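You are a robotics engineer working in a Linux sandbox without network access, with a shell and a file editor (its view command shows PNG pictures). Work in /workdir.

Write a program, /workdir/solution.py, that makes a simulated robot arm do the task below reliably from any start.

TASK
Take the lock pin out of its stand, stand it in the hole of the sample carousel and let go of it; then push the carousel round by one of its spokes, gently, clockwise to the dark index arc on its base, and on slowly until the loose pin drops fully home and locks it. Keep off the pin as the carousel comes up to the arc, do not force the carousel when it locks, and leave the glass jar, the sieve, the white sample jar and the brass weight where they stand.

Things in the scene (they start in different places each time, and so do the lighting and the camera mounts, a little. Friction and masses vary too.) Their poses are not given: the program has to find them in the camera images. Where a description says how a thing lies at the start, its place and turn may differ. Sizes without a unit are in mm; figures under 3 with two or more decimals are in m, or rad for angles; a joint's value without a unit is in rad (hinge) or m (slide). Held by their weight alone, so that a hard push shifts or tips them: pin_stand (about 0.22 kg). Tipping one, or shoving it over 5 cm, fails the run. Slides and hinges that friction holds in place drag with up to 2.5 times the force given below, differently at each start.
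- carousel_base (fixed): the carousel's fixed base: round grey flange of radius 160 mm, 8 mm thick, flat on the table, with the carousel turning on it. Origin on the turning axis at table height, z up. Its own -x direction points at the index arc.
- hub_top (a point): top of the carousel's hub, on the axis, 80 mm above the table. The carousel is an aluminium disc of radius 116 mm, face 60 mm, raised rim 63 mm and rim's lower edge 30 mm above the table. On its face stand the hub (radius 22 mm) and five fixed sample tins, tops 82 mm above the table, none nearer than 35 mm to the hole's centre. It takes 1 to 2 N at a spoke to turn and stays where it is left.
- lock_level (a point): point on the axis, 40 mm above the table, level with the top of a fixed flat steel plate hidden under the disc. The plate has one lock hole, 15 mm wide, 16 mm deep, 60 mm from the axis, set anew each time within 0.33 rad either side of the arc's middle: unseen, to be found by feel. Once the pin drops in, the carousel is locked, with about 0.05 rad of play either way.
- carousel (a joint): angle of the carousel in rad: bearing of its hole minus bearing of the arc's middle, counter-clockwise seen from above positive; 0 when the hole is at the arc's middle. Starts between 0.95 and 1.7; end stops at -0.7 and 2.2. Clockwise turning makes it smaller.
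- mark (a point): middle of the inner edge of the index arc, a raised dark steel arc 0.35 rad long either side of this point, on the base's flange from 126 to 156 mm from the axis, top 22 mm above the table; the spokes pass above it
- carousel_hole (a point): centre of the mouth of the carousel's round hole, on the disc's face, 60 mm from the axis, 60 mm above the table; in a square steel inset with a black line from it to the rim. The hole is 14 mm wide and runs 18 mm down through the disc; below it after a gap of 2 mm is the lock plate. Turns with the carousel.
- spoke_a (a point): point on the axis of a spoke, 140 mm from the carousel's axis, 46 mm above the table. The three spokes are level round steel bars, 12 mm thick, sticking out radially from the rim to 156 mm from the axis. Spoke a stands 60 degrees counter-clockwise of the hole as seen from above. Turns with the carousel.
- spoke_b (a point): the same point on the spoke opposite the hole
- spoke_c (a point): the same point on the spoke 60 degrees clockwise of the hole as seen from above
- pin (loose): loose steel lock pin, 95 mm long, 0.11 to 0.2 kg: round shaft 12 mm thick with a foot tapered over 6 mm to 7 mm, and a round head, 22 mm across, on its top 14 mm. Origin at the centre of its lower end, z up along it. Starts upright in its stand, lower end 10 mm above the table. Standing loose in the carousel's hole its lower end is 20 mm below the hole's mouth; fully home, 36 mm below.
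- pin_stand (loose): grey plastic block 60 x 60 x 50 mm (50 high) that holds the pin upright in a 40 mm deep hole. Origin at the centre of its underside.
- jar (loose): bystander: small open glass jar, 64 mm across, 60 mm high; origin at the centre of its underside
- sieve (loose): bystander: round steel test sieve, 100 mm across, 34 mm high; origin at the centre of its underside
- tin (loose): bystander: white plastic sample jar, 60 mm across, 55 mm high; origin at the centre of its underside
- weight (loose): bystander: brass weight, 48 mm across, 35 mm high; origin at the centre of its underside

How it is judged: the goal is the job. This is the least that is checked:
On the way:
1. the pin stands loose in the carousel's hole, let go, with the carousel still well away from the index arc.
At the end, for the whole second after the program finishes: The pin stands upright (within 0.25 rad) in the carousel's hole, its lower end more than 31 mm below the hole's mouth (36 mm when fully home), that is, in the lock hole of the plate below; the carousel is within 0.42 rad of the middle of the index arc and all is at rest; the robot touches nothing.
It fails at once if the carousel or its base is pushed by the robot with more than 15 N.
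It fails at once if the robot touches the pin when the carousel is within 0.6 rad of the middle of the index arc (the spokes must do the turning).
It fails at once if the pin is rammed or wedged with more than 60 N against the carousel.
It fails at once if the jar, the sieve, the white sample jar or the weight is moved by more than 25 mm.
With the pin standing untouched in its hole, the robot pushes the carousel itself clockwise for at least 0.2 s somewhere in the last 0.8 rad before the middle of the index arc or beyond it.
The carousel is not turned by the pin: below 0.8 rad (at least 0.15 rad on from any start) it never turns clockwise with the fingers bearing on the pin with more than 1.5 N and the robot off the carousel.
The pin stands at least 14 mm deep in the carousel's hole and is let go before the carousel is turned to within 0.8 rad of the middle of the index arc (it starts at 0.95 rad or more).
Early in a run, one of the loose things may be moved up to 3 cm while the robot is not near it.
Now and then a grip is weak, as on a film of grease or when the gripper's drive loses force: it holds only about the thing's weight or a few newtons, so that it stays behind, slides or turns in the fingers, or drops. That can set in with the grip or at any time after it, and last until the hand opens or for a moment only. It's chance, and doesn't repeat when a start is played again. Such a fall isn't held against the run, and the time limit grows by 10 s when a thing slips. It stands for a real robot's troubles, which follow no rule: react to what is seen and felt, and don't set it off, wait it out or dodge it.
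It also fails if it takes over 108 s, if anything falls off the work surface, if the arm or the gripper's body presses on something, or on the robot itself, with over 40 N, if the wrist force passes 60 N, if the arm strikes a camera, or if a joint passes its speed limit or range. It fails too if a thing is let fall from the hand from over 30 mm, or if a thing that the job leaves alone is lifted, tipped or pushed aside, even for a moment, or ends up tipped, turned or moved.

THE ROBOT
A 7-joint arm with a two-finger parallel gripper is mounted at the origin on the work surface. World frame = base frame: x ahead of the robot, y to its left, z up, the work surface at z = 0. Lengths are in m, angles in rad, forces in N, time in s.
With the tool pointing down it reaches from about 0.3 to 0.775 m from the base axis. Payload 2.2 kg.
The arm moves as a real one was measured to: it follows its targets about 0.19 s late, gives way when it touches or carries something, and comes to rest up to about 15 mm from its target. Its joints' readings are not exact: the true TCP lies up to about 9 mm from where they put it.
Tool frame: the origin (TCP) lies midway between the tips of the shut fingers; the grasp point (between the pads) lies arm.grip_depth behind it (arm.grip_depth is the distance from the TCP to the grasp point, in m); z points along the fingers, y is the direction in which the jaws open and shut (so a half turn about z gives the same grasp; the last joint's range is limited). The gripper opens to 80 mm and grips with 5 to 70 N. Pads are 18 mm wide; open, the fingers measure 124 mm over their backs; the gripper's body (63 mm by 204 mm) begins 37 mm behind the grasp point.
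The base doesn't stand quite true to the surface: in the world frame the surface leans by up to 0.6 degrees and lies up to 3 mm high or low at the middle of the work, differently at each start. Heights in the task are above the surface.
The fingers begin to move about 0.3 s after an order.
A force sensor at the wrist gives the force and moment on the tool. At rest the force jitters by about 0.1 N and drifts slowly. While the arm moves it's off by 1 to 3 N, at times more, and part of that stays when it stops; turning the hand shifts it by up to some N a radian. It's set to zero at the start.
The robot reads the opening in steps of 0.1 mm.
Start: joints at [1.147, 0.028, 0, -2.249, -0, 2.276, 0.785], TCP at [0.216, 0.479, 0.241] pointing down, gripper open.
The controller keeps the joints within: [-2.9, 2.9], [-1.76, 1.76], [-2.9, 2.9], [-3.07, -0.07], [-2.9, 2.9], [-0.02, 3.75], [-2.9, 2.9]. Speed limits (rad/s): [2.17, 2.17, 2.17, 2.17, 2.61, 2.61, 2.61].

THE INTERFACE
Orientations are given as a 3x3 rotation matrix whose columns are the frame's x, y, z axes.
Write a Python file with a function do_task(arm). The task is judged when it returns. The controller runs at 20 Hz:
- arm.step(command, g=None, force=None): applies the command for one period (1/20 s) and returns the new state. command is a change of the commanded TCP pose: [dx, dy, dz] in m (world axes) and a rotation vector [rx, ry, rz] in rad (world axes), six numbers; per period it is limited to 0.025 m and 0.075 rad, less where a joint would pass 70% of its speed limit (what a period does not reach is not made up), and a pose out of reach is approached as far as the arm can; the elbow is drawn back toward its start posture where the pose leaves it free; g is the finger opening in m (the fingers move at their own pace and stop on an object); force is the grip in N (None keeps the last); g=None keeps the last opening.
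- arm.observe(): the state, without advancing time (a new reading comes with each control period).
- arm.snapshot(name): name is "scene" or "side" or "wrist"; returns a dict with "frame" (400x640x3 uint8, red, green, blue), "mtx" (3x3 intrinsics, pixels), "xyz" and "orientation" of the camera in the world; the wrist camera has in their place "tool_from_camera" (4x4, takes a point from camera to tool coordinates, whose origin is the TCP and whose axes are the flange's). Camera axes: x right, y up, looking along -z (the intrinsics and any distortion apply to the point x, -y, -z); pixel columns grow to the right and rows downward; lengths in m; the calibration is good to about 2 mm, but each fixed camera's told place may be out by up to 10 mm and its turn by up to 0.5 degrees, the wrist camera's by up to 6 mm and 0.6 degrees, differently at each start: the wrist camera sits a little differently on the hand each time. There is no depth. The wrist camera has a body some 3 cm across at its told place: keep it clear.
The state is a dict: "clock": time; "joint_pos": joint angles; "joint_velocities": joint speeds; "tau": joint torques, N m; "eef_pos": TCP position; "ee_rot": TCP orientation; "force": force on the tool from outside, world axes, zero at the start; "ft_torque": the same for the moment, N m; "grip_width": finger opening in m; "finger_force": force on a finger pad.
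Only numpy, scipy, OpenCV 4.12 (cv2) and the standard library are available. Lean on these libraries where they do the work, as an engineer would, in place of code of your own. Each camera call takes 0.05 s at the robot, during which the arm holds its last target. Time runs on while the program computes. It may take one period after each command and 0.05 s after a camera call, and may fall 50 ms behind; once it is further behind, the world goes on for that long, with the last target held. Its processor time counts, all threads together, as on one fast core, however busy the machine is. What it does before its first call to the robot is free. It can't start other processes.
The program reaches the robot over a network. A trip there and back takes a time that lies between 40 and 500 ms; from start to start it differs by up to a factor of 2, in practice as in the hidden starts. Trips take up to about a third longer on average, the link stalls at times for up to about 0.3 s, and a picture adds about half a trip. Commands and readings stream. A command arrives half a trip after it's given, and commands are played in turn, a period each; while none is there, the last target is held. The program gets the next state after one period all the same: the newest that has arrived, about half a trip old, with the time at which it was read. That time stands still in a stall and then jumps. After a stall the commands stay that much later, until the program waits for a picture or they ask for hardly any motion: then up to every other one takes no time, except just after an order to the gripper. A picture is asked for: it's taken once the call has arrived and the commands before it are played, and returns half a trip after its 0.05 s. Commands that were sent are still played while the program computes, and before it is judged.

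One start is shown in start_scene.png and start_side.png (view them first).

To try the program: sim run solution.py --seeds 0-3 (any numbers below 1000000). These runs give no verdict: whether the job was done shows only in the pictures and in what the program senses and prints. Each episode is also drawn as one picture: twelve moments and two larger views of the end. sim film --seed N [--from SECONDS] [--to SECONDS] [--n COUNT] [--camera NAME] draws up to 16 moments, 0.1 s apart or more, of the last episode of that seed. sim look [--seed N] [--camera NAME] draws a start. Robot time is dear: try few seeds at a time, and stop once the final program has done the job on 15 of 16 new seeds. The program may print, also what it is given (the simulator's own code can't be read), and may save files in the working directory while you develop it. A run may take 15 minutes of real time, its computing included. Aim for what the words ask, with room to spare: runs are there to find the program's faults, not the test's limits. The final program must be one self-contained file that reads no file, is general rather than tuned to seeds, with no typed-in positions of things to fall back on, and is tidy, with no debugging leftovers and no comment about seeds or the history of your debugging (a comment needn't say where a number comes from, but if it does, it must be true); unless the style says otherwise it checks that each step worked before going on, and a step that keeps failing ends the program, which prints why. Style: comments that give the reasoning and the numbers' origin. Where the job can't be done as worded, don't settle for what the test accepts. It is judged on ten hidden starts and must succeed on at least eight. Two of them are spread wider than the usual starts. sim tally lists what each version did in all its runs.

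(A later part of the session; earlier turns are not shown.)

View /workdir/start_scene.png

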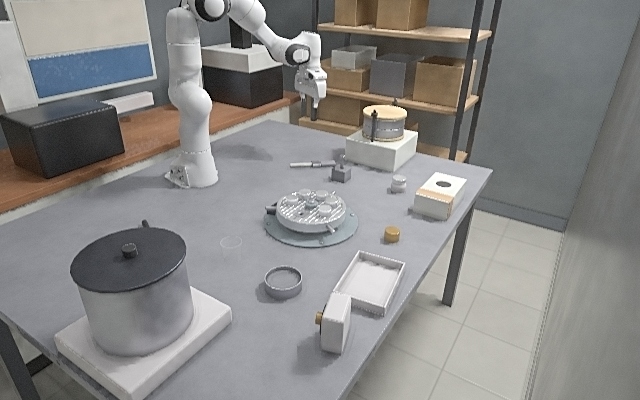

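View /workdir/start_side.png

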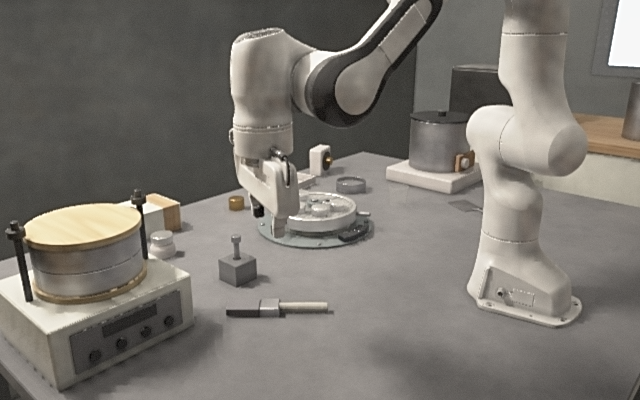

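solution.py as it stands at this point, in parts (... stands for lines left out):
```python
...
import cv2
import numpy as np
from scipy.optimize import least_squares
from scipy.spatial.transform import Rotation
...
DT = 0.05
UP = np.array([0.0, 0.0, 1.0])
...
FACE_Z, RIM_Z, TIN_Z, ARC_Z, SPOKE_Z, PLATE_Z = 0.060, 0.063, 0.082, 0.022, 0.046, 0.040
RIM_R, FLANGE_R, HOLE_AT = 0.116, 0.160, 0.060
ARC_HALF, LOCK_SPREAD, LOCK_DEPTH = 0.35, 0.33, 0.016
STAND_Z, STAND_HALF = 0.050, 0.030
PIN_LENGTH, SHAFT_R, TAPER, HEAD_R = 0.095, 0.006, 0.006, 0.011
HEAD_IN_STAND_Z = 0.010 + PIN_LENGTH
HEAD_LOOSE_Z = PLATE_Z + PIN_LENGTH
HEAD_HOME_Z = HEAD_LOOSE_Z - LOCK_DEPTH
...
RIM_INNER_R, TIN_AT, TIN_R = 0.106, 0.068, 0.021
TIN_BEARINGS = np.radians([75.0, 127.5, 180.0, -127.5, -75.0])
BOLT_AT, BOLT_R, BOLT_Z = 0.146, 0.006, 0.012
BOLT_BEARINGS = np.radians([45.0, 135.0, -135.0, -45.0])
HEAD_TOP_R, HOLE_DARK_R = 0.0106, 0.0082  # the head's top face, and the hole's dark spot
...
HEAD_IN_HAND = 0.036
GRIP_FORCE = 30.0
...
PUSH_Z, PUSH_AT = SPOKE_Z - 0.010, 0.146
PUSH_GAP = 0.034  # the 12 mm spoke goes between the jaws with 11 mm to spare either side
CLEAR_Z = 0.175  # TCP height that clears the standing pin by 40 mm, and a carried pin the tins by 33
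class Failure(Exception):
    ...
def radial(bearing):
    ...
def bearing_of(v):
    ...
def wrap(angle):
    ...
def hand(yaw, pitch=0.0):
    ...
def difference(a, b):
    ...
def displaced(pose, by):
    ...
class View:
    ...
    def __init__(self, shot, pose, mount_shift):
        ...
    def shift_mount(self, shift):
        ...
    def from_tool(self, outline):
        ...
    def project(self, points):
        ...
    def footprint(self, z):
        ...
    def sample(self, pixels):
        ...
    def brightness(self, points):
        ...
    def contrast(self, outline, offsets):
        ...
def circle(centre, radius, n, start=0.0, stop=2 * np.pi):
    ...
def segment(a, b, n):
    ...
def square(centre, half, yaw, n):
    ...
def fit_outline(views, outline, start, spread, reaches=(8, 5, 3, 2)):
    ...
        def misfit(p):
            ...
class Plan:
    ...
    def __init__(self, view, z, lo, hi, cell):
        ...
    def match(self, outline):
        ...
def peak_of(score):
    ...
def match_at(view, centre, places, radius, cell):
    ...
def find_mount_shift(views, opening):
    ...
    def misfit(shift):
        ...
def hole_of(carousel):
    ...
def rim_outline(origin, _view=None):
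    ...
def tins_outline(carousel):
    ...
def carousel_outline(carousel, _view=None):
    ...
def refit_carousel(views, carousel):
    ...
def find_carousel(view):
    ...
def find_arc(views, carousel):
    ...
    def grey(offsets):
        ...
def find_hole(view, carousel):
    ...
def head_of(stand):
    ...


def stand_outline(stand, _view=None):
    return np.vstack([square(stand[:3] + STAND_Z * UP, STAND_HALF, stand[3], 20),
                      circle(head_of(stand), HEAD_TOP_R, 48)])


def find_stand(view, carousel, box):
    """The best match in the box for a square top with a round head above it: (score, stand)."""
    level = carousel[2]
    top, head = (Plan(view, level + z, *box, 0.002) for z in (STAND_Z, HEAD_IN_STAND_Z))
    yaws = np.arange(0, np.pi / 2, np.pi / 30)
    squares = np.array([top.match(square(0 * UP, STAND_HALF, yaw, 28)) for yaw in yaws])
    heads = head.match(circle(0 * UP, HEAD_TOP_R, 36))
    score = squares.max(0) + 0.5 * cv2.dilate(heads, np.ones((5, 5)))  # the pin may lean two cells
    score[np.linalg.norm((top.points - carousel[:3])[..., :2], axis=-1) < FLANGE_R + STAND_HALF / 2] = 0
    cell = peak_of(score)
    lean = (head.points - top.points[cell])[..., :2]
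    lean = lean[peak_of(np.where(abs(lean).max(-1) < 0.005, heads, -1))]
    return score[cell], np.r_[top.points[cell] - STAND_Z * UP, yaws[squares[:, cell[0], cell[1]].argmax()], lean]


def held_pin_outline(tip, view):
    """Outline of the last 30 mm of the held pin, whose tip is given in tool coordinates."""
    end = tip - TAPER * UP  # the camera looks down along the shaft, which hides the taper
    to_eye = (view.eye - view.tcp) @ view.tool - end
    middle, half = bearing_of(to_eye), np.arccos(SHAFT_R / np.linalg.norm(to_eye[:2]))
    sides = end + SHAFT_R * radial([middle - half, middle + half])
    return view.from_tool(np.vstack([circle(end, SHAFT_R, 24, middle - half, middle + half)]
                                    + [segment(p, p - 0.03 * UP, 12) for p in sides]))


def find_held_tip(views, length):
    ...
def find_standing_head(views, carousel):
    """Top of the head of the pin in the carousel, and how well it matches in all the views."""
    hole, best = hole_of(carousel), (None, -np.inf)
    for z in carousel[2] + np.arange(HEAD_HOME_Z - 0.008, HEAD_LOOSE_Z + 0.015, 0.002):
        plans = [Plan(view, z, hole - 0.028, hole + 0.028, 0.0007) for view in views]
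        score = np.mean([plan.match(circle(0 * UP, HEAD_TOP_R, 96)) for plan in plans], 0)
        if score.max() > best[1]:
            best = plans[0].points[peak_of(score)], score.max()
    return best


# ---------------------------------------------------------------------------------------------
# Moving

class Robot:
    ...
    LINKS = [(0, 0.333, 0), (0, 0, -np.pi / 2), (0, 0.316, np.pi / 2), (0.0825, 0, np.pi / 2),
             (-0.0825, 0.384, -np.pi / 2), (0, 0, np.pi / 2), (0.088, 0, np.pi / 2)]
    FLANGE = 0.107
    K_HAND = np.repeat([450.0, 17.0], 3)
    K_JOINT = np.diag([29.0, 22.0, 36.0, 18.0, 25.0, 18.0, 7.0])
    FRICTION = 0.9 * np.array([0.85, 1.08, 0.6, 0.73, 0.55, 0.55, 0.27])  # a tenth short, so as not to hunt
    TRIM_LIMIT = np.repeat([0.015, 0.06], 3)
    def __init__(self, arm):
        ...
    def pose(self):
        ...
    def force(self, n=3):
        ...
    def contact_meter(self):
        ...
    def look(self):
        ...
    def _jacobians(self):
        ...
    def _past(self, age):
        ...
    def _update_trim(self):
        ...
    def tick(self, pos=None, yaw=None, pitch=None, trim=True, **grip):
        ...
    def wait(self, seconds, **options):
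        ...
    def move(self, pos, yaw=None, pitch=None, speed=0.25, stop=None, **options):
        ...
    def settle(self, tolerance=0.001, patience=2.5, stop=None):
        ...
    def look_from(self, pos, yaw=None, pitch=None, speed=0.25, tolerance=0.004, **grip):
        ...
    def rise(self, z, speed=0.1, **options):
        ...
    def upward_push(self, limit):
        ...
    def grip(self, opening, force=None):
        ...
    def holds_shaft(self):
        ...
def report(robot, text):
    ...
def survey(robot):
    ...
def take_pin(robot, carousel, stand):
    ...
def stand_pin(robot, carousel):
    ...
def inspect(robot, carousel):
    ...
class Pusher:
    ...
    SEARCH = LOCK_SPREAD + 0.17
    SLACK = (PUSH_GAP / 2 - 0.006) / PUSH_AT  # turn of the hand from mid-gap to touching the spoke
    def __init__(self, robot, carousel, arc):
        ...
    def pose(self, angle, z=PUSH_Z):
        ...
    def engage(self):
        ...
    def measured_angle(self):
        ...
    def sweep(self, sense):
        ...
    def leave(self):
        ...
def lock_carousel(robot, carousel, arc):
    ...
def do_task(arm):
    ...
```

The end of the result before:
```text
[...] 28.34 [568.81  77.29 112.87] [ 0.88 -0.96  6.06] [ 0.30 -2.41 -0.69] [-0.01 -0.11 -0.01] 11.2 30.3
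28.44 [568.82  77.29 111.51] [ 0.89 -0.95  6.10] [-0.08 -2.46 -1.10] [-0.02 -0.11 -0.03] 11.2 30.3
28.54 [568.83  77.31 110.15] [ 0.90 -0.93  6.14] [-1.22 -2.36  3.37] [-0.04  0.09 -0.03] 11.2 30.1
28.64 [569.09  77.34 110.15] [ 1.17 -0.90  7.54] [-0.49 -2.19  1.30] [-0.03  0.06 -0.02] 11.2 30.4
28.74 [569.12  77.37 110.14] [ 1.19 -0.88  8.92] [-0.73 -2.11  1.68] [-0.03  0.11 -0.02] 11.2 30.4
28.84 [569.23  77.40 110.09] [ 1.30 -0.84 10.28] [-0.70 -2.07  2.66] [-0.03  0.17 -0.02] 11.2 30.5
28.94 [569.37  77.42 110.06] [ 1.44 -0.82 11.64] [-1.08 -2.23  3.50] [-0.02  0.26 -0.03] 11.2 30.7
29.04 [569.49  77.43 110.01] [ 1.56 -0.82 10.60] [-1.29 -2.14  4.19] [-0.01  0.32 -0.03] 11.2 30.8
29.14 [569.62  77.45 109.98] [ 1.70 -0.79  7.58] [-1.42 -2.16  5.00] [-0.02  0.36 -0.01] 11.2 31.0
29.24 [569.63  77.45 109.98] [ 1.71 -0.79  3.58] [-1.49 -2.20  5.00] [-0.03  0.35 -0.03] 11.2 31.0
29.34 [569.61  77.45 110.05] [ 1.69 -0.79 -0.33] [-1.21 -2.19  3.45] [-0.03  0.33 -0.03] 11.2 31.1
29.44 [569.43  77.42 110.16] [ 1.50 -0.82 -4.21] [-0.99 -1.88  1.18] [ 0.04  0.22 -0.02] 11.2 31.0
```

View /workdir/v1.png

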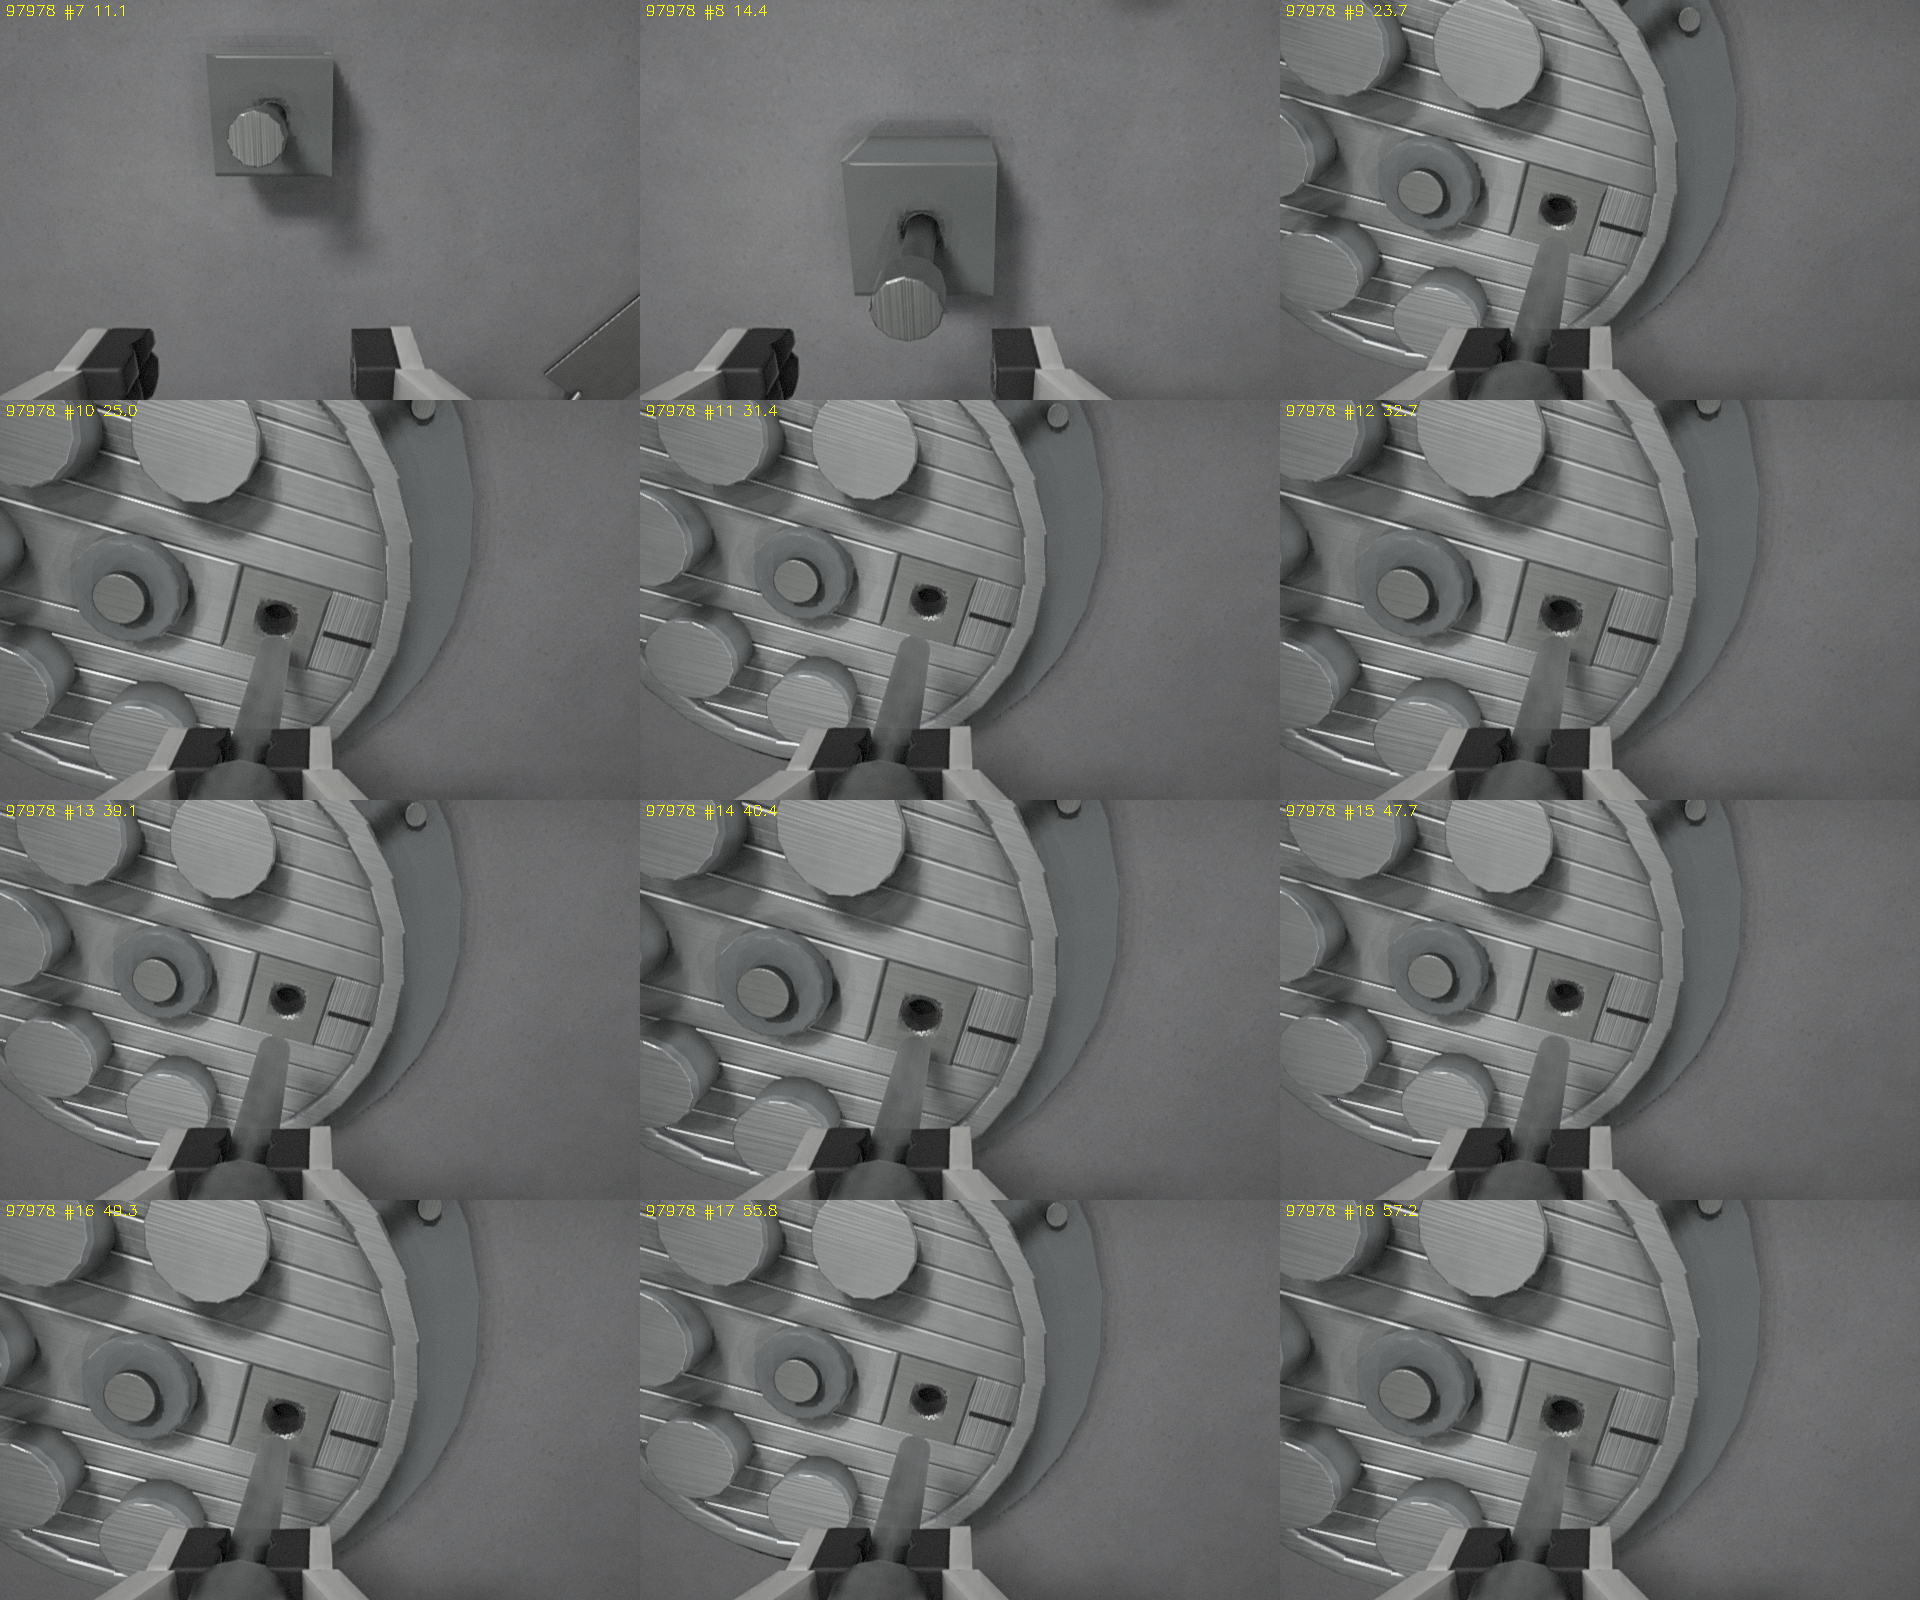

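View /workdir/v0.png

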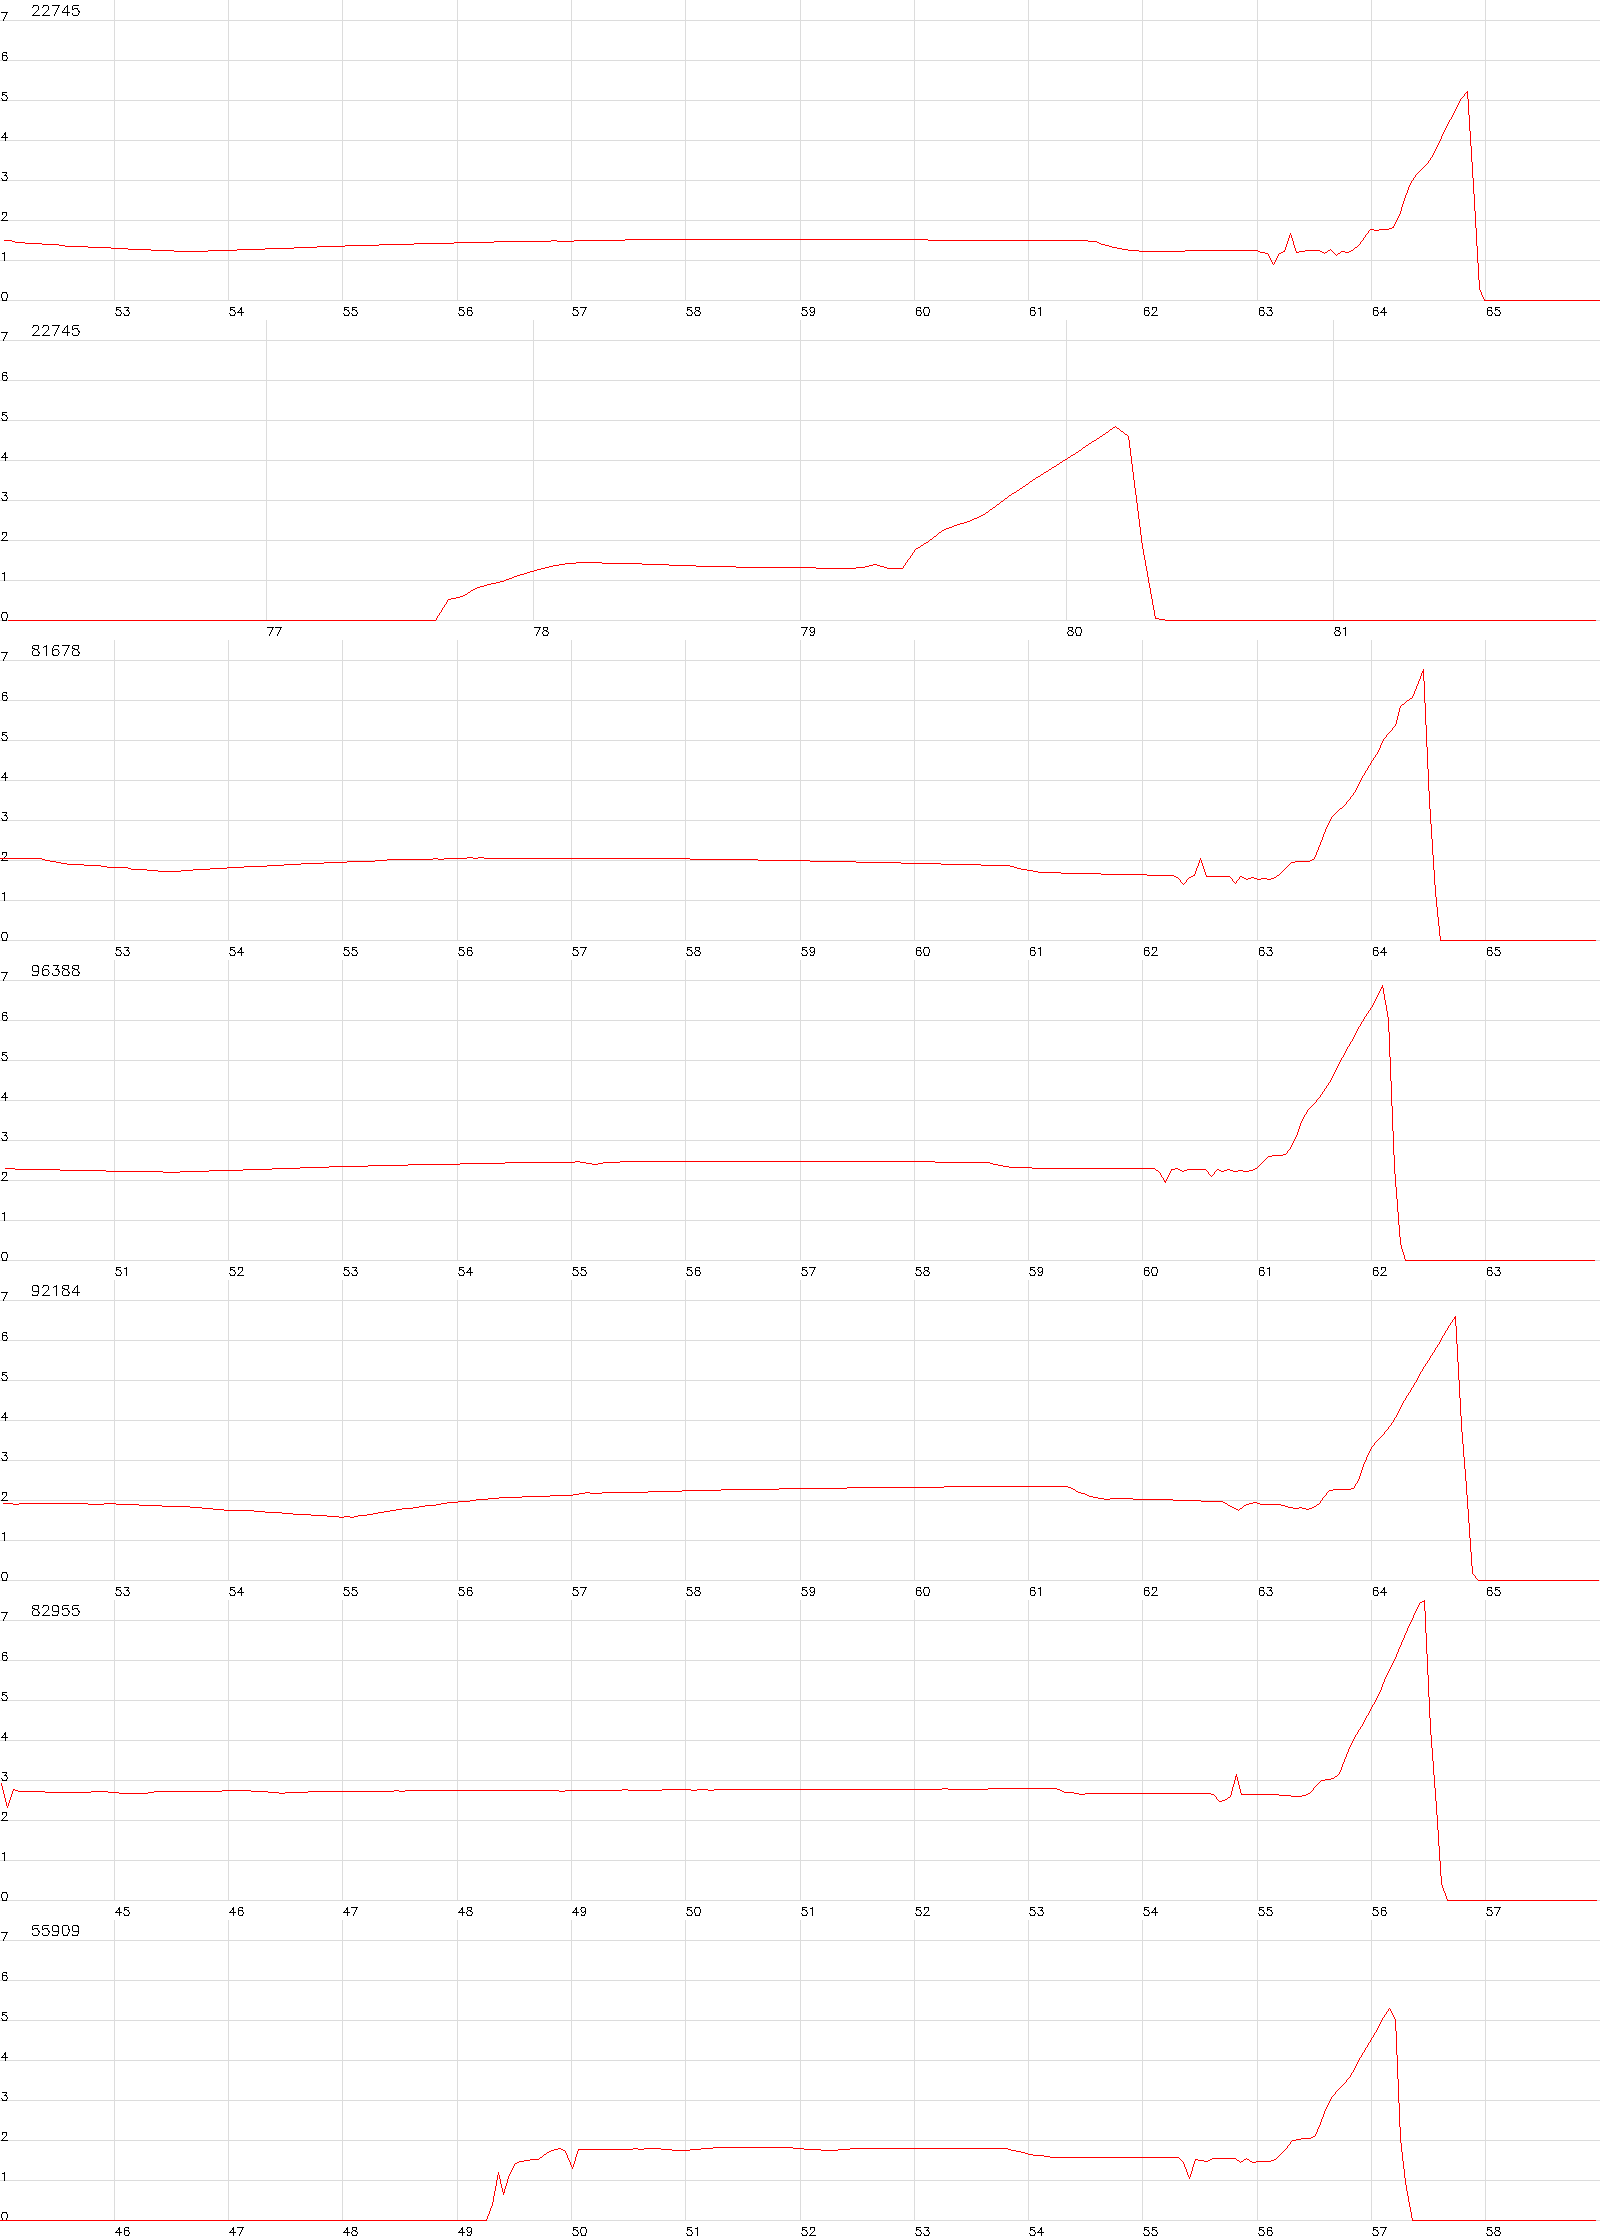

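```bash
cd /workdir; cat > t3.py <<'E'
import pickle,time,glob
from solution import *
np.set_printoptions(precision=1,suppress=True,linewidth=170)
def load(t):
    log,shots=pickle.load(open(f'd/r_{t}.pkl','rb'))
    m=shots[-1][2]
    return [View(d,(s['eef_pos'],s['ee_rot']),m) for d,s,_ in shots],[s for d,s,_ in shots]
if __name__=='__main__':
  ims=[]
  for t,cs in (('22745',[(-6,3.8845),(-4,2.3821),(-2,2.4894)]),('15349',[(-2,4.7265)]),('96388',[(-4,3.909),(-2,2.565)]),('82955',[(-4,4.4433),(-2,3.2785)]),('55909',[(-4,4.385),(-2,3.633)])):
    V,S=load(t);c0,_=find_carousel(V[5])
    for k,a in cs:
        vs=V[k:len(V)+k+2];c,q=refit_carousel(vs,np.r_[c0[:3],a]);c,q=refit_carousel(vs,c)
        h,sc=find_standing_head(vs,c);print(t,k,'joint %.1f'%((h[2]-c[2])*1e3),round(q,2))
        for v in vs:
            ci,q=fit_outline([v],carousel_outline,c,[.005,.005,.005,.03],(5,3,2));print('   ',(ci-c)*1e3,round(q,2))
        if len(ims)<6:
          for v in vs:
            im=v.image[...,::-1].astype(np.uint8).copy()
            for p in v.project(np.vstack([carousel_outline(c),circle(h,HEAD_TOP_R,30)])[:,:3]): cv2.circle(im,tuple(np.rint(p).astype(int)),0,(0,0,255))
            ims.append(im)
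  V,S=load('55909');ims+=[v.image[...,::-1].astype(np.uint8) for v in V[7:9]]
  cv2.imwrite('v0.png',cv2.resize(np.vstack([np.hstack(ims[i:i+2]) for i in (2,4,6)]),None,fx=1.5,fy=1.5))
E
python3 t3.py
```

View /workdir/v0.png

```text
22745 -6 joint 135.0 0.61
    [-1.1  0.5 -1.8  3. ] 0.73
    [ 0.5 -0.   0.5  1.8] 0.62
22745 -4 joint 127.0 0.68
    [-0.2  0.1 -0.2  0.8] 0.67
    [ 0.3 -0.   0.3  1.3] 0.7
22745 -2 joint 113.0 0.63
    [ 0.4 -0.3  0.  -3.7] 0.73
    [-0.2  0.3  0.   7.9] 0.71
15349 -2 joint 141.0 0.63
    [0.4 0.2 1.  1.4] 0.67
    [ 0.6 -0.9  1.   9.5] 0.65
96388 -4 joint 135.0 0.61
    [-0.6 -0.2 -0.7 -0.5] 0.72
    [0.6 0.4 0.6 0.9] 0.69
96388 -2 joint 123.0 0.77
    [ 0.3 -0.2  0.2 -5. ] 0.82
    [-0.1  0.  -0.2  1.2] 0.76
82955 -4 joint 137.0 0.63
    [-1.1  1.  -1.1  7.8] 0.71
    [ 0.2 -0.1  0.1 -1.2] 0.62
82955 -2 joint 115.0 0.6
    [ 0.   0.5 -1.3  0.8] 0.73
    [ 0.  -0.3  0.5  0.5] 0.66
55909 -4 joint 139.0 0.6
    [-0.9  0.9 -0.1 -2.6] 0.62
    [ 0.7 -0.1  0.4  8.5] 0.62
55909 -2 joint 115.0 0.68
    [-0.2  0.3 -0.4 -0.4] 0.75
    [ 0.1 -0.6  0.6  5.4] 0.72
```

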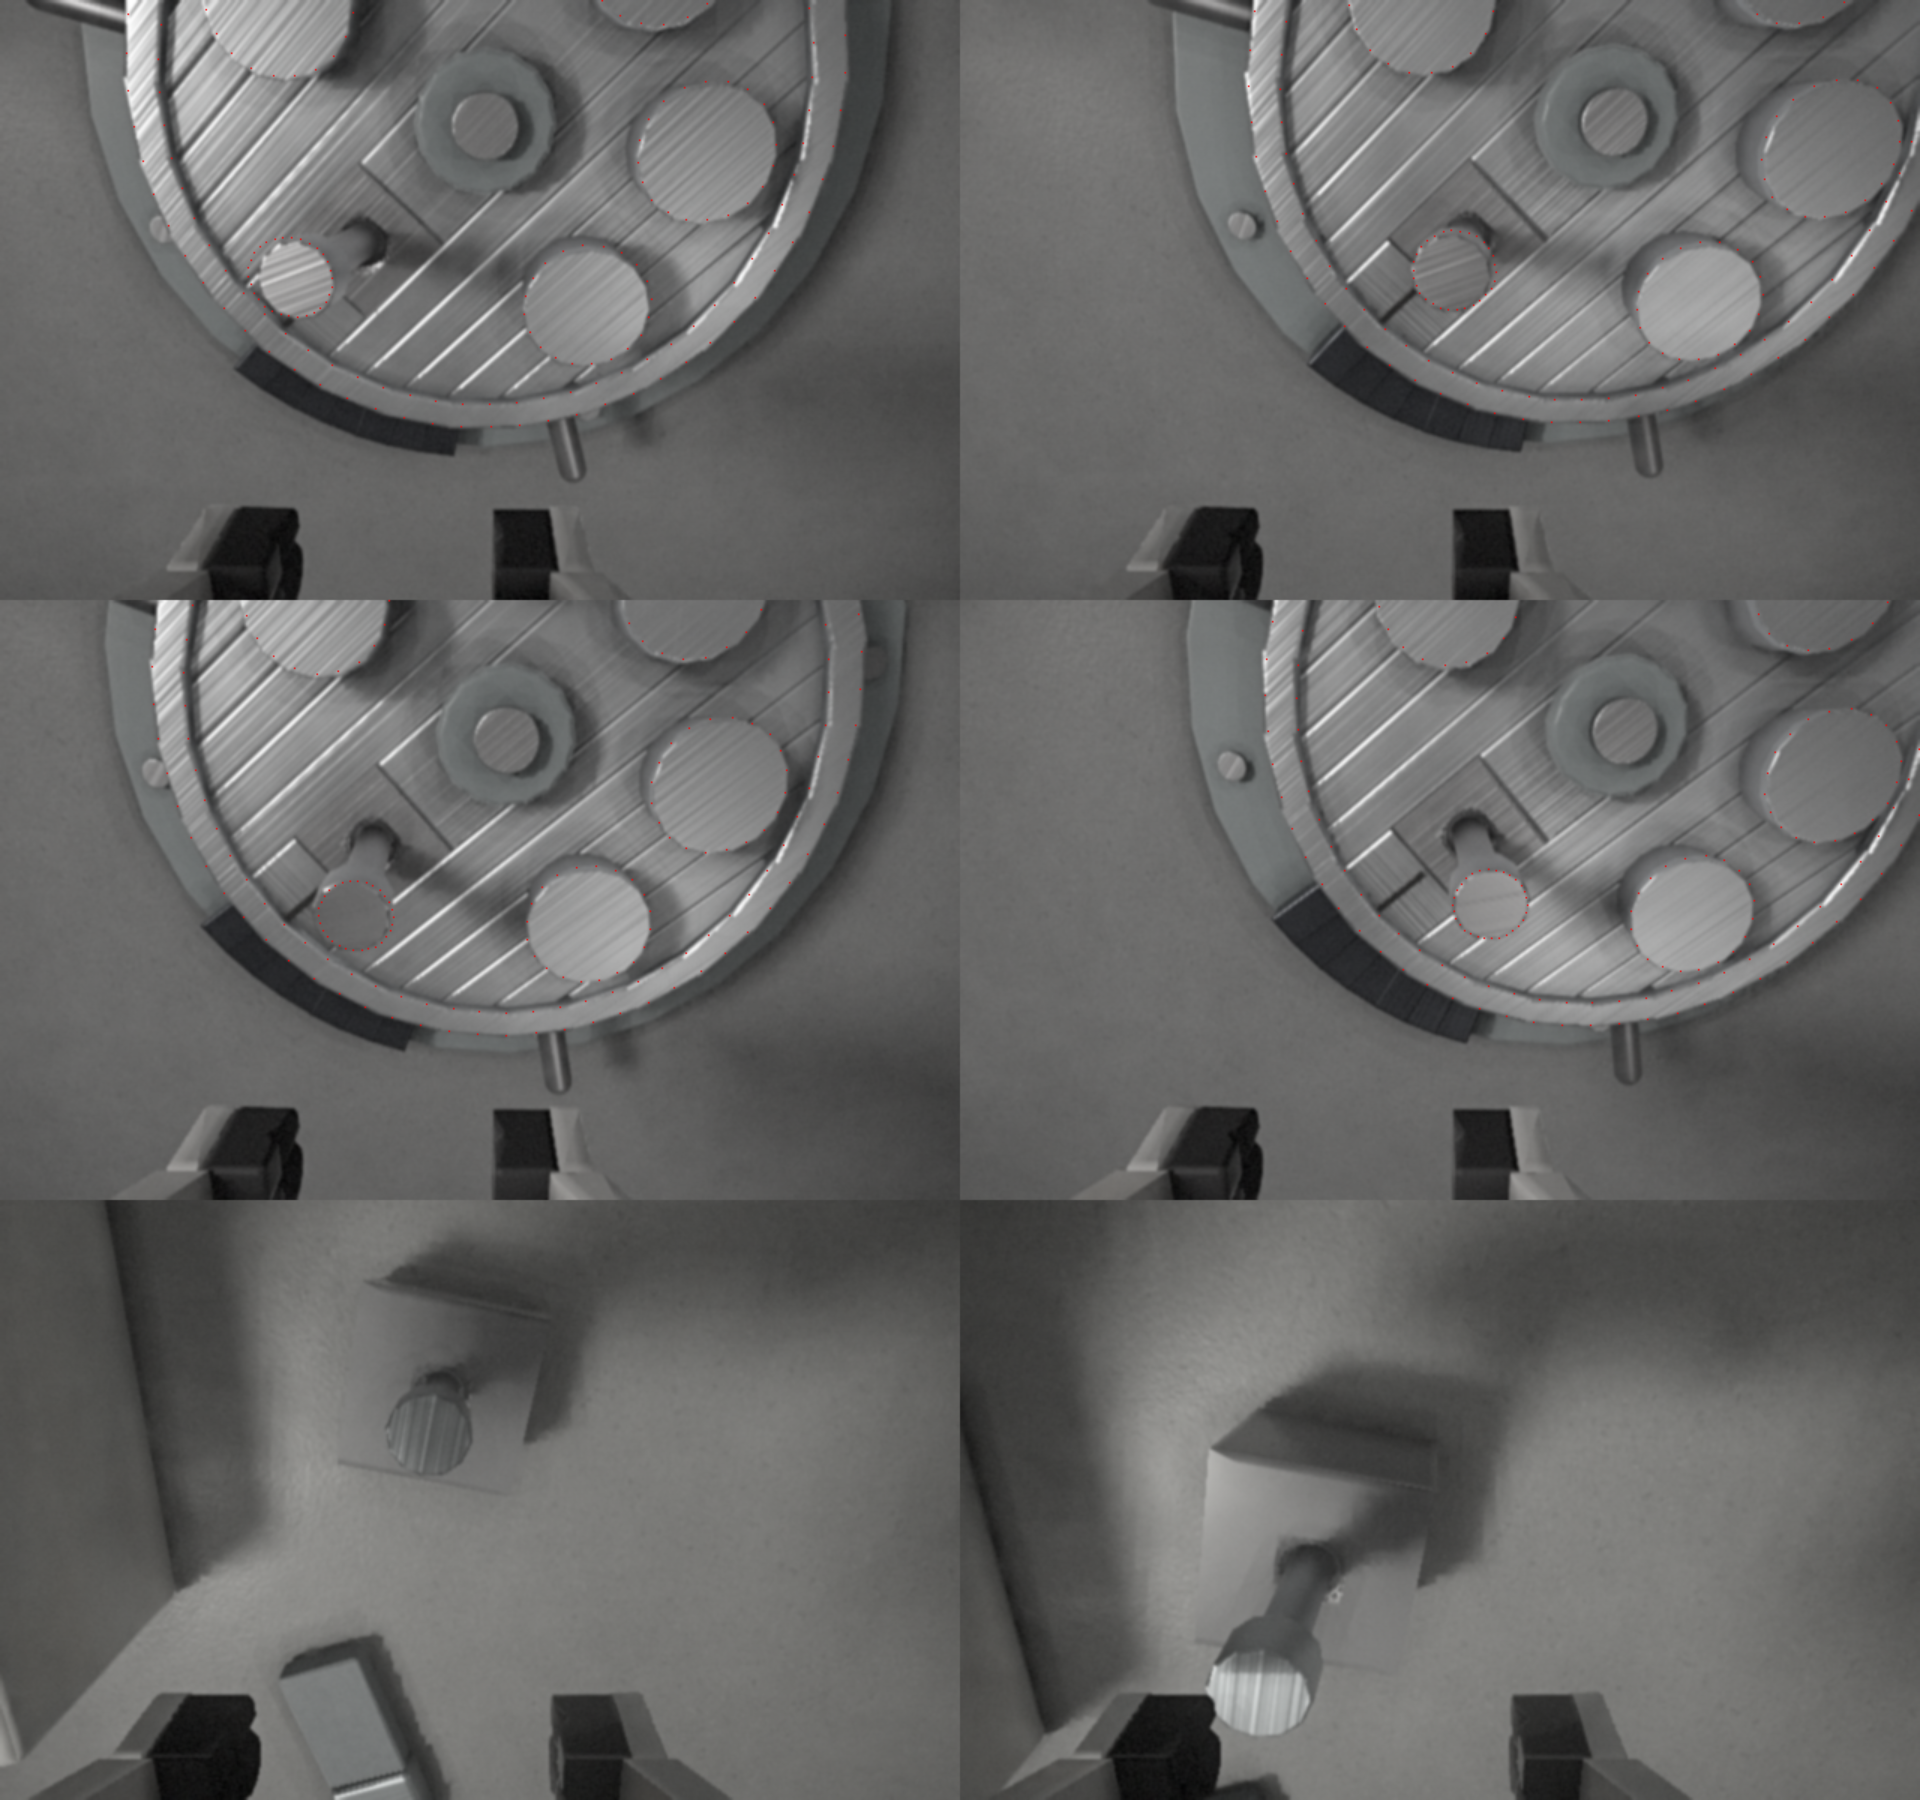

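```bash
cd /workdir; cat > t4.py <<'E'
from t3 import *
import solution as so
cases=[('22745',[(-6,3.8845,135),(-4,2.3821,119),(-2,2.4894,119)]),('15349',[(-2,4.7265,135)]),('96388',[(-4,3.909,135),(-2,2.565,119)]),('82955',[(-4,4.4433,135),(-2,3.2785,119)]),('55909',[(-4,4.385,135),(-2,3.633,119)]),('81678',[(-4,4.32,135),(-2,2.4576,119)]),('92184',[(-4,4.477,135),(-2,2.847,119)]),('58222',[(-4,4.02,135),(-2,2.755,119)]),('70556',[(-4,4.953,135),(-2,3.473,119)])]
def sc(view,z,hole,mode,cell=.0005):
    xs,ys=np.arange(hole[0]-.034,hole[0]+.034,cell),np.arange(hole[1]-.034,hole[1]+.034,cell)
    P=np.stack(np.broadcast_arrays(xs[None],ys[:,None],z),-1);g=view.brightness(P).astype(np.float32)
    gx,gy=(np.nan_to_num(cv2.Sobel(g,cv2.CV_32F,*d,scale=1/8)) for d in((1,0),(0,1)))
    tot=0;n=16;r=int(.012/cell)
    for k in range(n):
        o=circle(0*UP,HEAD_TOP_R,12,2*np.pi*k/n,2*np.pi*(k+1)/n);ij=np.rint(o[:,:2]/cell).astype(int)
        a=2*np.pi*(k+.5)/n;d=gx*np.cos(a)+gy*np.sin(a)
        K=np.zeros((2*r+1,)*2,np.float32);np.add.at(K,(ij[:,1]+r,ij[:,0]+r),1/12)
        m=abs(cv2.filter2D(d.astype(np.float32),-1,K));tot=tot+m/(m+mode)/n
    return P,tot
E_=[]
for t,cs in cases:
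    V,S=load(t);c0,_=find_carousel(V[5])
    for k,a,tr in cs:
        vs=V[k:len(V)+k+2];c,q=refit_carousel(vs,np.r_[c0[:3],a]);c,q=refit_carousel(vs,c)
        hole=hole_of(c);zs=np.arange(.105,.152,.002);row=[];ss=[]
        for mode in(2,4):
            s=[np.mean([sc(v,c[2]+z,hole,mode)[1] for v in vs],0) for z in zs];i=np.argmax([x.max() for x in s]);row.append(zs[i]*1e3-tr);ss.append(s[i].max())
        P=sc(vs[0],c[2]+zs[i],hole,2)[0];h=P[peak_of(s[i])]
        x,q=fit_outline(vs,lambda p,v:circle(p,HEAD_TOP_R,48),h,[.003,.003,.005],(3,2));row.append((x[2]-c[2])*1e3-tr)
        per=[]
        for v in vs:
            P,m=sc(v,c[2]+tr/1e3,hole,4);per.append((P[peak_of(m)]-hole)[:2]*1e3)
        print(t,k,tr,np.array(row),np.round(ss,2).tolist(),round(q,2),per,[round(abs(s['joint_velocities']).max(),3) for s in S[k:len(V)+k+2]]);E_.append(row)
print(np.mean(E_,0),np.std(E_,0))
E
python3 t4.py | sed 's/np.float64//g;s/array//g'
```

```text
22745 -6 135 [-2.   0.   0.7] [0.7300000190734863, 0.6000000238418579] 0.77 [([-3.5, -0.5]), ([-3.,  0.])] [(0.009), (0.006)]
22745 -4 119 [6.  6.  5.6] [0.7799999713897705, 0.6600000262260437] 0.64 [([4.5, 9. ]), ([34. , 33.5])] [(0.016), (0.004)]
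22745 -2 119 [-4.  -4.  -3.4] [0.7200000286102295, 0.5799999833106995] 0.9 [([ 3.5, 16.5]), ([-6.5, -3.5])] [(0.015), (0.002)]
15349 -2 135 [6.  6.  5.1] [0.7900000214576721, 0.6700000166893005] 0.62 [([ -3.5, -17. ]), ([ -3., -20.])] [(0.008), (0.013)]
96388 -4 135 [2.  2.  1.8] [0.7900000214576721, 0.6700000166893005] 0.71 [([-2.5, -1. ]), ([-1. , -1.5])] [(0.009), (0.005)]
96388 -2 119 [2.  4.  3.7] [0.8199999928474426, 0.7099999785423279] 0.75 [([4., 9.]), ([4. , 8.5])] [(0.007), (0.001)]
82955 -4 135 [0.  0.  0.6] [0.7400000095367432, 0.6100000143051147] 0.82 [([-29., -34.]), ([-2. ,  0.5])] [(0.014), (0.008)]
82955 -2 119 [0.  0.  1.3] [0.6800000071525574, 0.5400000214576721] 0.69 [([-2.5, 10.5]), ([-12. , -19.5])] [(0.015), (0.014)]
55909 -4 135 [4.  4.  3.1] [0.7400000095367432, 0.6000000238418579] 0.8 [([-2.5,  1.5]), ([-2., -1.])] [(0.013), (0.01)]
55909 -2 119 [0.  0.  1.1] [0.7200000286102295, 0.6100000143051147] 0.62 [([-7., 10.]), ([-7. ,  9.5])] [(0.008), (0.009)]
81678 -4 135 [  4.  -26.  -24.1] [0.75, 0.6200000047683716] 0.39 [([-2. ,  0.5]), ([-1., -1.])] [(0.011), (0.004)]
81678 -2 119 [14.  14.  12.8] [0.7300000190734863, 0.6000000238418579] 0.47 [([-34.,  -7.]), ([-33.,   8.])] [(0.044), (0.006)]
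92184 -4 135 [4.  4.  3.5] [0.7699999809265137, 0.6499999761581421] 0.69 [([-3. , -0.5]), ([-1.5, -2. ])] [(0.012), (0.015)]
92184 -2 119 [2.  2.  1.9] [0.7699999809265137, 0.6399999856948853] 0.7 [([ 1.5, 10.5]), ([-10.5,  26. ])] [(0.001), (0.015)]
58222 -4 135 [2.  2.  0.7] [0.6899999976158142, 0.5600000023841858] 0.71 [([-18. ,  25.5]), ([ 15. , -17.5])] [(0.004), (0.013)]
58222 -2 119 [2. 2. 3.] [0.7799999713897705, 0.6600000262260437] 0.66 [([ 1. , 10.5]), ([1.5, 9.5])] [(0.006), (0.018)]
70556 -4 135 [4.  4.  2.7] [0.7400000095367432, 0.6200000047683716] 0.67 [([-1.,  1.]), ([ 0.5, -1.5])] [(0.004), (0.005)]
70556 -2 119 [8.  8.  6.1] [0.7699999809265137, 0.6499999761581421] 0.61 [([-21. ,  -1.5]), ([-33. ,   8.5])] [(0.008), (0.004)]
[3.  1.6 1.5] [3.9 7.7 7. ]
```

```bash
cd /workdir; python3 - <<'E'
s=open('solution.py').read()
a=s.index('def find_stand(');b=s.index('def held_pin_outline')
s=s[:a]+'''def find_stand(views, carousel, box, cell):
    """The best match in the box for a square top with a round head above it: (score, stand)."""
    tops, heads = ([Plan(view, carousel[2] + z, *box, cell) for view in views] for z in (STAND_Z, HEAD_IN_STAND_Z))
    points = tops[0].points
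    yaws = np.arange(0, np.pi / 2, np.pi / 30)
    squares = np.array([np.mean([top.match(square(0 * UP, STAND_HALF, yaw, 48)) for top in tops], 0) for yaw in yaws])
    rounds = np.mean([head.match(circle(0 * UP, HEAD_TOP_R, 64)) for head in heads], 0)
    play = round(0.004 / cell)  # the pin leans in its stand
    score = squares.max(0) + 0.6 * cv2.dilate(rounds, np.ones((2 * play + 1,) * 2))
    score[np.linalg.norm((points - carousel[:3])[..., :2], axis=-1) < FLANGE_R + STAND_HALF / 2] = 0
    best = peak_of(score)
    leans = (points - points[best])[..., :2]
    lean = leans[peak_of(np.where(abs(leans).max(-1) < (play + 0.5) * cell, rounds, -1))]
    return score[best], np.r_[points[best] - STAND_Z * UP, yaws[squares[:, best[0], best[1]].argmax()], lean]


'''+s[b:]
a=s.index('    hole, best = hole_of(carousel), (None');b=s.index('# ------',a)
s=s[:a]+'''    hole, best = hole_of(carousel), (None, -np.inf)
    for view in views:  # place each camera by the carousel it sees, which is finer than the joints' readings
        seen, _ = fit_outline([view], carousel_outline, carousel, [0.003, 0.003, 0.003, 0.02], (5, 3, 2))
        view.eye = view.eye + hole - hole_of(seen)
    for z in carousel[2] + np.arange(HEAD_HOME_Z - 0.008, HEAD_LOOSE_Z + 0.015, 0.001):
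        plans = [Plan(view, z, hole - 0.032, hole + 0.032, 0.0007) for view in views]
        score = np.mean([plan.match(circle(0 * UP, HEAD_TOP_R, 96)) for plan in plans], 0)
        if score.max() > best[1]:
            best = plans[0].points[peak_of(score)], score.max()
    return best


'''+s[b:]
open('solution.py','w').write(s)
E
cat > t5.py <<'E'
from t3 import *
exec(open('t4.py').read().split('\n')[2])
for t,cs in cases+[('97978',[])]:
    V,S=load(t);c0,_=find_carousel(V[5])
    r=[]
    for k,a,tr in cs:
        vs=V[k:len(V)+k+2];c,q=refit_carousel(vs,np.r_[c0[:3],a]);c,q=refit_carousel(vs,c)
        h,s=find_standing_head(vs,c);r.append('%.0f %.2f'%((h[2]-c[2])*1e3-tr,s))
    sv=[find_stand([v],c0,v.footprint(.05),.002) for v in V[4:7]];s0,st=max(sv,key=lambda m:m[0])
    print(t,r,np.array([m[0] for m in sv])*100,st*1e3)
    for cell in(.002,.001):
        t0=time.time();s,f=find_stand([V[7]],c0,(st[:2]-.09,st[:2]+.09),cell);t1=time.time()
        sp=[.004,.004,.004,.1,.003,.003]
        f1,q1=fit_outline([V[7]],stand_outline,f,sp);f2,q2=fit_outline(V[7:9],stand_outline,f1,sp,(10,6,4,3,2))
        print('    %.2f'%s,(f-st)*1e3,(f1-st)[:3]*1e3,(f2-st)[:4]*1e3,f2[4:]*1e3,'%.2f %.2f t%.2f'%(q1,q2,t1-t0))
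E
python3 t5.py
```

```text
22745 ['-1 0.48', '6 0.56', '-5 0.45'] [118.1  78.6  54.5] [605.1 359.1  -2.6 209.4   2.    2. ]
    0.84 [-4. -4.  0.  0. -2.  2.] [-3.6 -3.1  5.3] [ -3.7  -1.    9.5 -58.2] [-0.3 -0.6] 0.69 0.56 t0.03
    0.82 [  -4.    -4.     0.  -104.7   -3.     1. ] [-3.6 -3.1  5.3] [ -3.7  -1.    9.4 -58.5] [-0.4 -0.5] 0.72 0.57 t0.11
15349 ['2 0.62'] [96.6 59.7 56.8] [585.6 390.1  -2.8   0.   -2.    0. ]
    0.95 [-4. -4.  0.  0.  0.  0.] [-3.  -5.3  7.7] [-3.  -4.6  8.8 58.4] [-1.6 -0.7] 0.84 0.57 t0.04
    0.95 [-4. -5.  0.  0.  0.  0.] [-3.  -5.3  7.6] [-3.  -5.2  8.7 53.8] [-1.6 -0.1] 0.84 0.62 t0.10
96388 ['6 0.62', '-1 0.63'] [65.7 72.3 91.6] [ 574.1 -352.8   -1.1  209.4   -2.     2. ]
    0.90 [-6.  2.  0.  0.  4.  2.] [-5.2  3.6 -0.8] [ -4.2   4.1  -1.3 -16. ] [-0.6  0.6] 0.79 0.54 t0.05
    1.01 [-5.  3.  0.  0.  3.  0.] [-5.3  3.6 -0.9] [-4.   3.9 -0.4 -9.9] [-0.9  2.5] 0.80 0.55 t0.10
82955 ['-3 0.46', '-4 0.49'] [61.  90.7 99.5] [ 545.3 -242.8   -1.7 1151.9    0.     0. ]
    0.72 [ 0.  6.  0.  0. -2.  2.] [-0.8  5.6  1.1] [0.  6.  3.4 5.3] [-0.1  1.1] 0.76 0.69 t0.05
    0.79 [-1.  6.  0.  0.  0.  2.] [-0.8  5.6  0.9] [0.1 6.1 3.6 3.3] [-0.1  1. ] 0.76 0.67 t0.12
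55909 ['0 0.55', '-5 0.55'] [114.7  56.3  65.4] [ 491.3  391.2   -0.7 1361.4    0.     0. ]
    0.63 [    6.    -18.      0.  -1151.9    -4.     -4. ] [  5.6 -17.7  -0.9] [    5.4   -18.3    -3.5 -1143.4] [-5.9 -3.1] 0.41 0.38 t0.06
    0.79 [-3. -1.  0.  0. -1.  1.] [-1.9 -1.   3.8] [-3.  -0.8  3.1 13.6] [ 0.1 -0.1] 0.66 0.70 t0.11
81678 ['2 0.59', '2 0.55'] [ 57.7  94.2 102.1] [ 430.9 -279.     1.7  104.7   -4.     0. ]
    1.00 [-4.  6.  0.  0.  4.  0.] [-2.7  4.8  0.1] [-1.4  4.6  5.7 56.7] [-0.6  0.1] 0.64 0.72 t0.05
    1.10 [-3.  5.  0.  0.  4.  1.] [-2.9  3.9 -2.7] [-1.5  4.6  5.7 56.9] [-0.6  0.1] 0.81 0.69 t0.15
92184 ['2 0.51', '6 0.55'] [ 54.2  89.6 110.1] [ 424.4 -275.3    0.3  837.8    0.     0. ]
    1.02 [0. 4. 0. 0. 0. 0.] [0.5 3.8 1.6] [ 1.2  4.4  6.1 -8.9] [ 0.9 -0.6] 0.81 0.67 t0.05
    1.00 [1. 4. 0. 0. 0. 1.] [0.5 3.8 1.7] [ 1.2  4.4  5.8 -8.8] [ 0.8 -0.6] 0.82 0.64 t0.12
58222 ['-3 0.52', '3 0.55'] [115.7  83.7  66. ] [435.9 368.8   2.2 209.4  -2.    0. ]
    0.74 [-2. -6.  0.  0.  0.  4.] [-3.7 -4.4 -1.7] [-3.6 -2.3  0.1 83.3] [-0.4 -1.2] 0.77 0.56 t0.05
    0.70 [ -3.   -4.    0.  104.7   1.    0. ] [-3.7 -4.4 -1.7] [-3.5 -2.4  0.7 85.6] [-0.4 -1.1] 0.76 0.50 t0.12
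70556 ['0 0.59', '-4 0.55'] [ 61.1  77.6 114.3] [ 549.4 -309.4   -2.4 1361.4    0.     0. ]
    0.79 [-4.  0.  0.  0.  0.  4.] [-3.4 -0.   0.6] [ -3.2  -0.1   0.4 -42.9] [0.3 5.4] 0.74 0.58 t0.05
    0.75 [-4.  0.  0.  0.  1.  3.] [-3.4  0.   0.3] [ -3.    0.    1.3 -41.9] [0.4 2.8] 0.77 0.56 t0.12
97978 [] [ 64.9  99.6 101.1] [ 490.6 -273.4   -0.4    0.     2.     2. ]
    1.07 [2. 6. 0. 0. 0. 0.] [ 1.5  6.  -3. ] [1.8 6.1 3.6 2.6] [1.8 0.4] 0.82 0.71 t0.03
    1.20 [ 3.  7.  0.  0. -2. -2.] [2.7 6.4 1.4] [3.  6.2 3.5 1.1] [0.4 0.4] 0.83 0.77 t0.11
```

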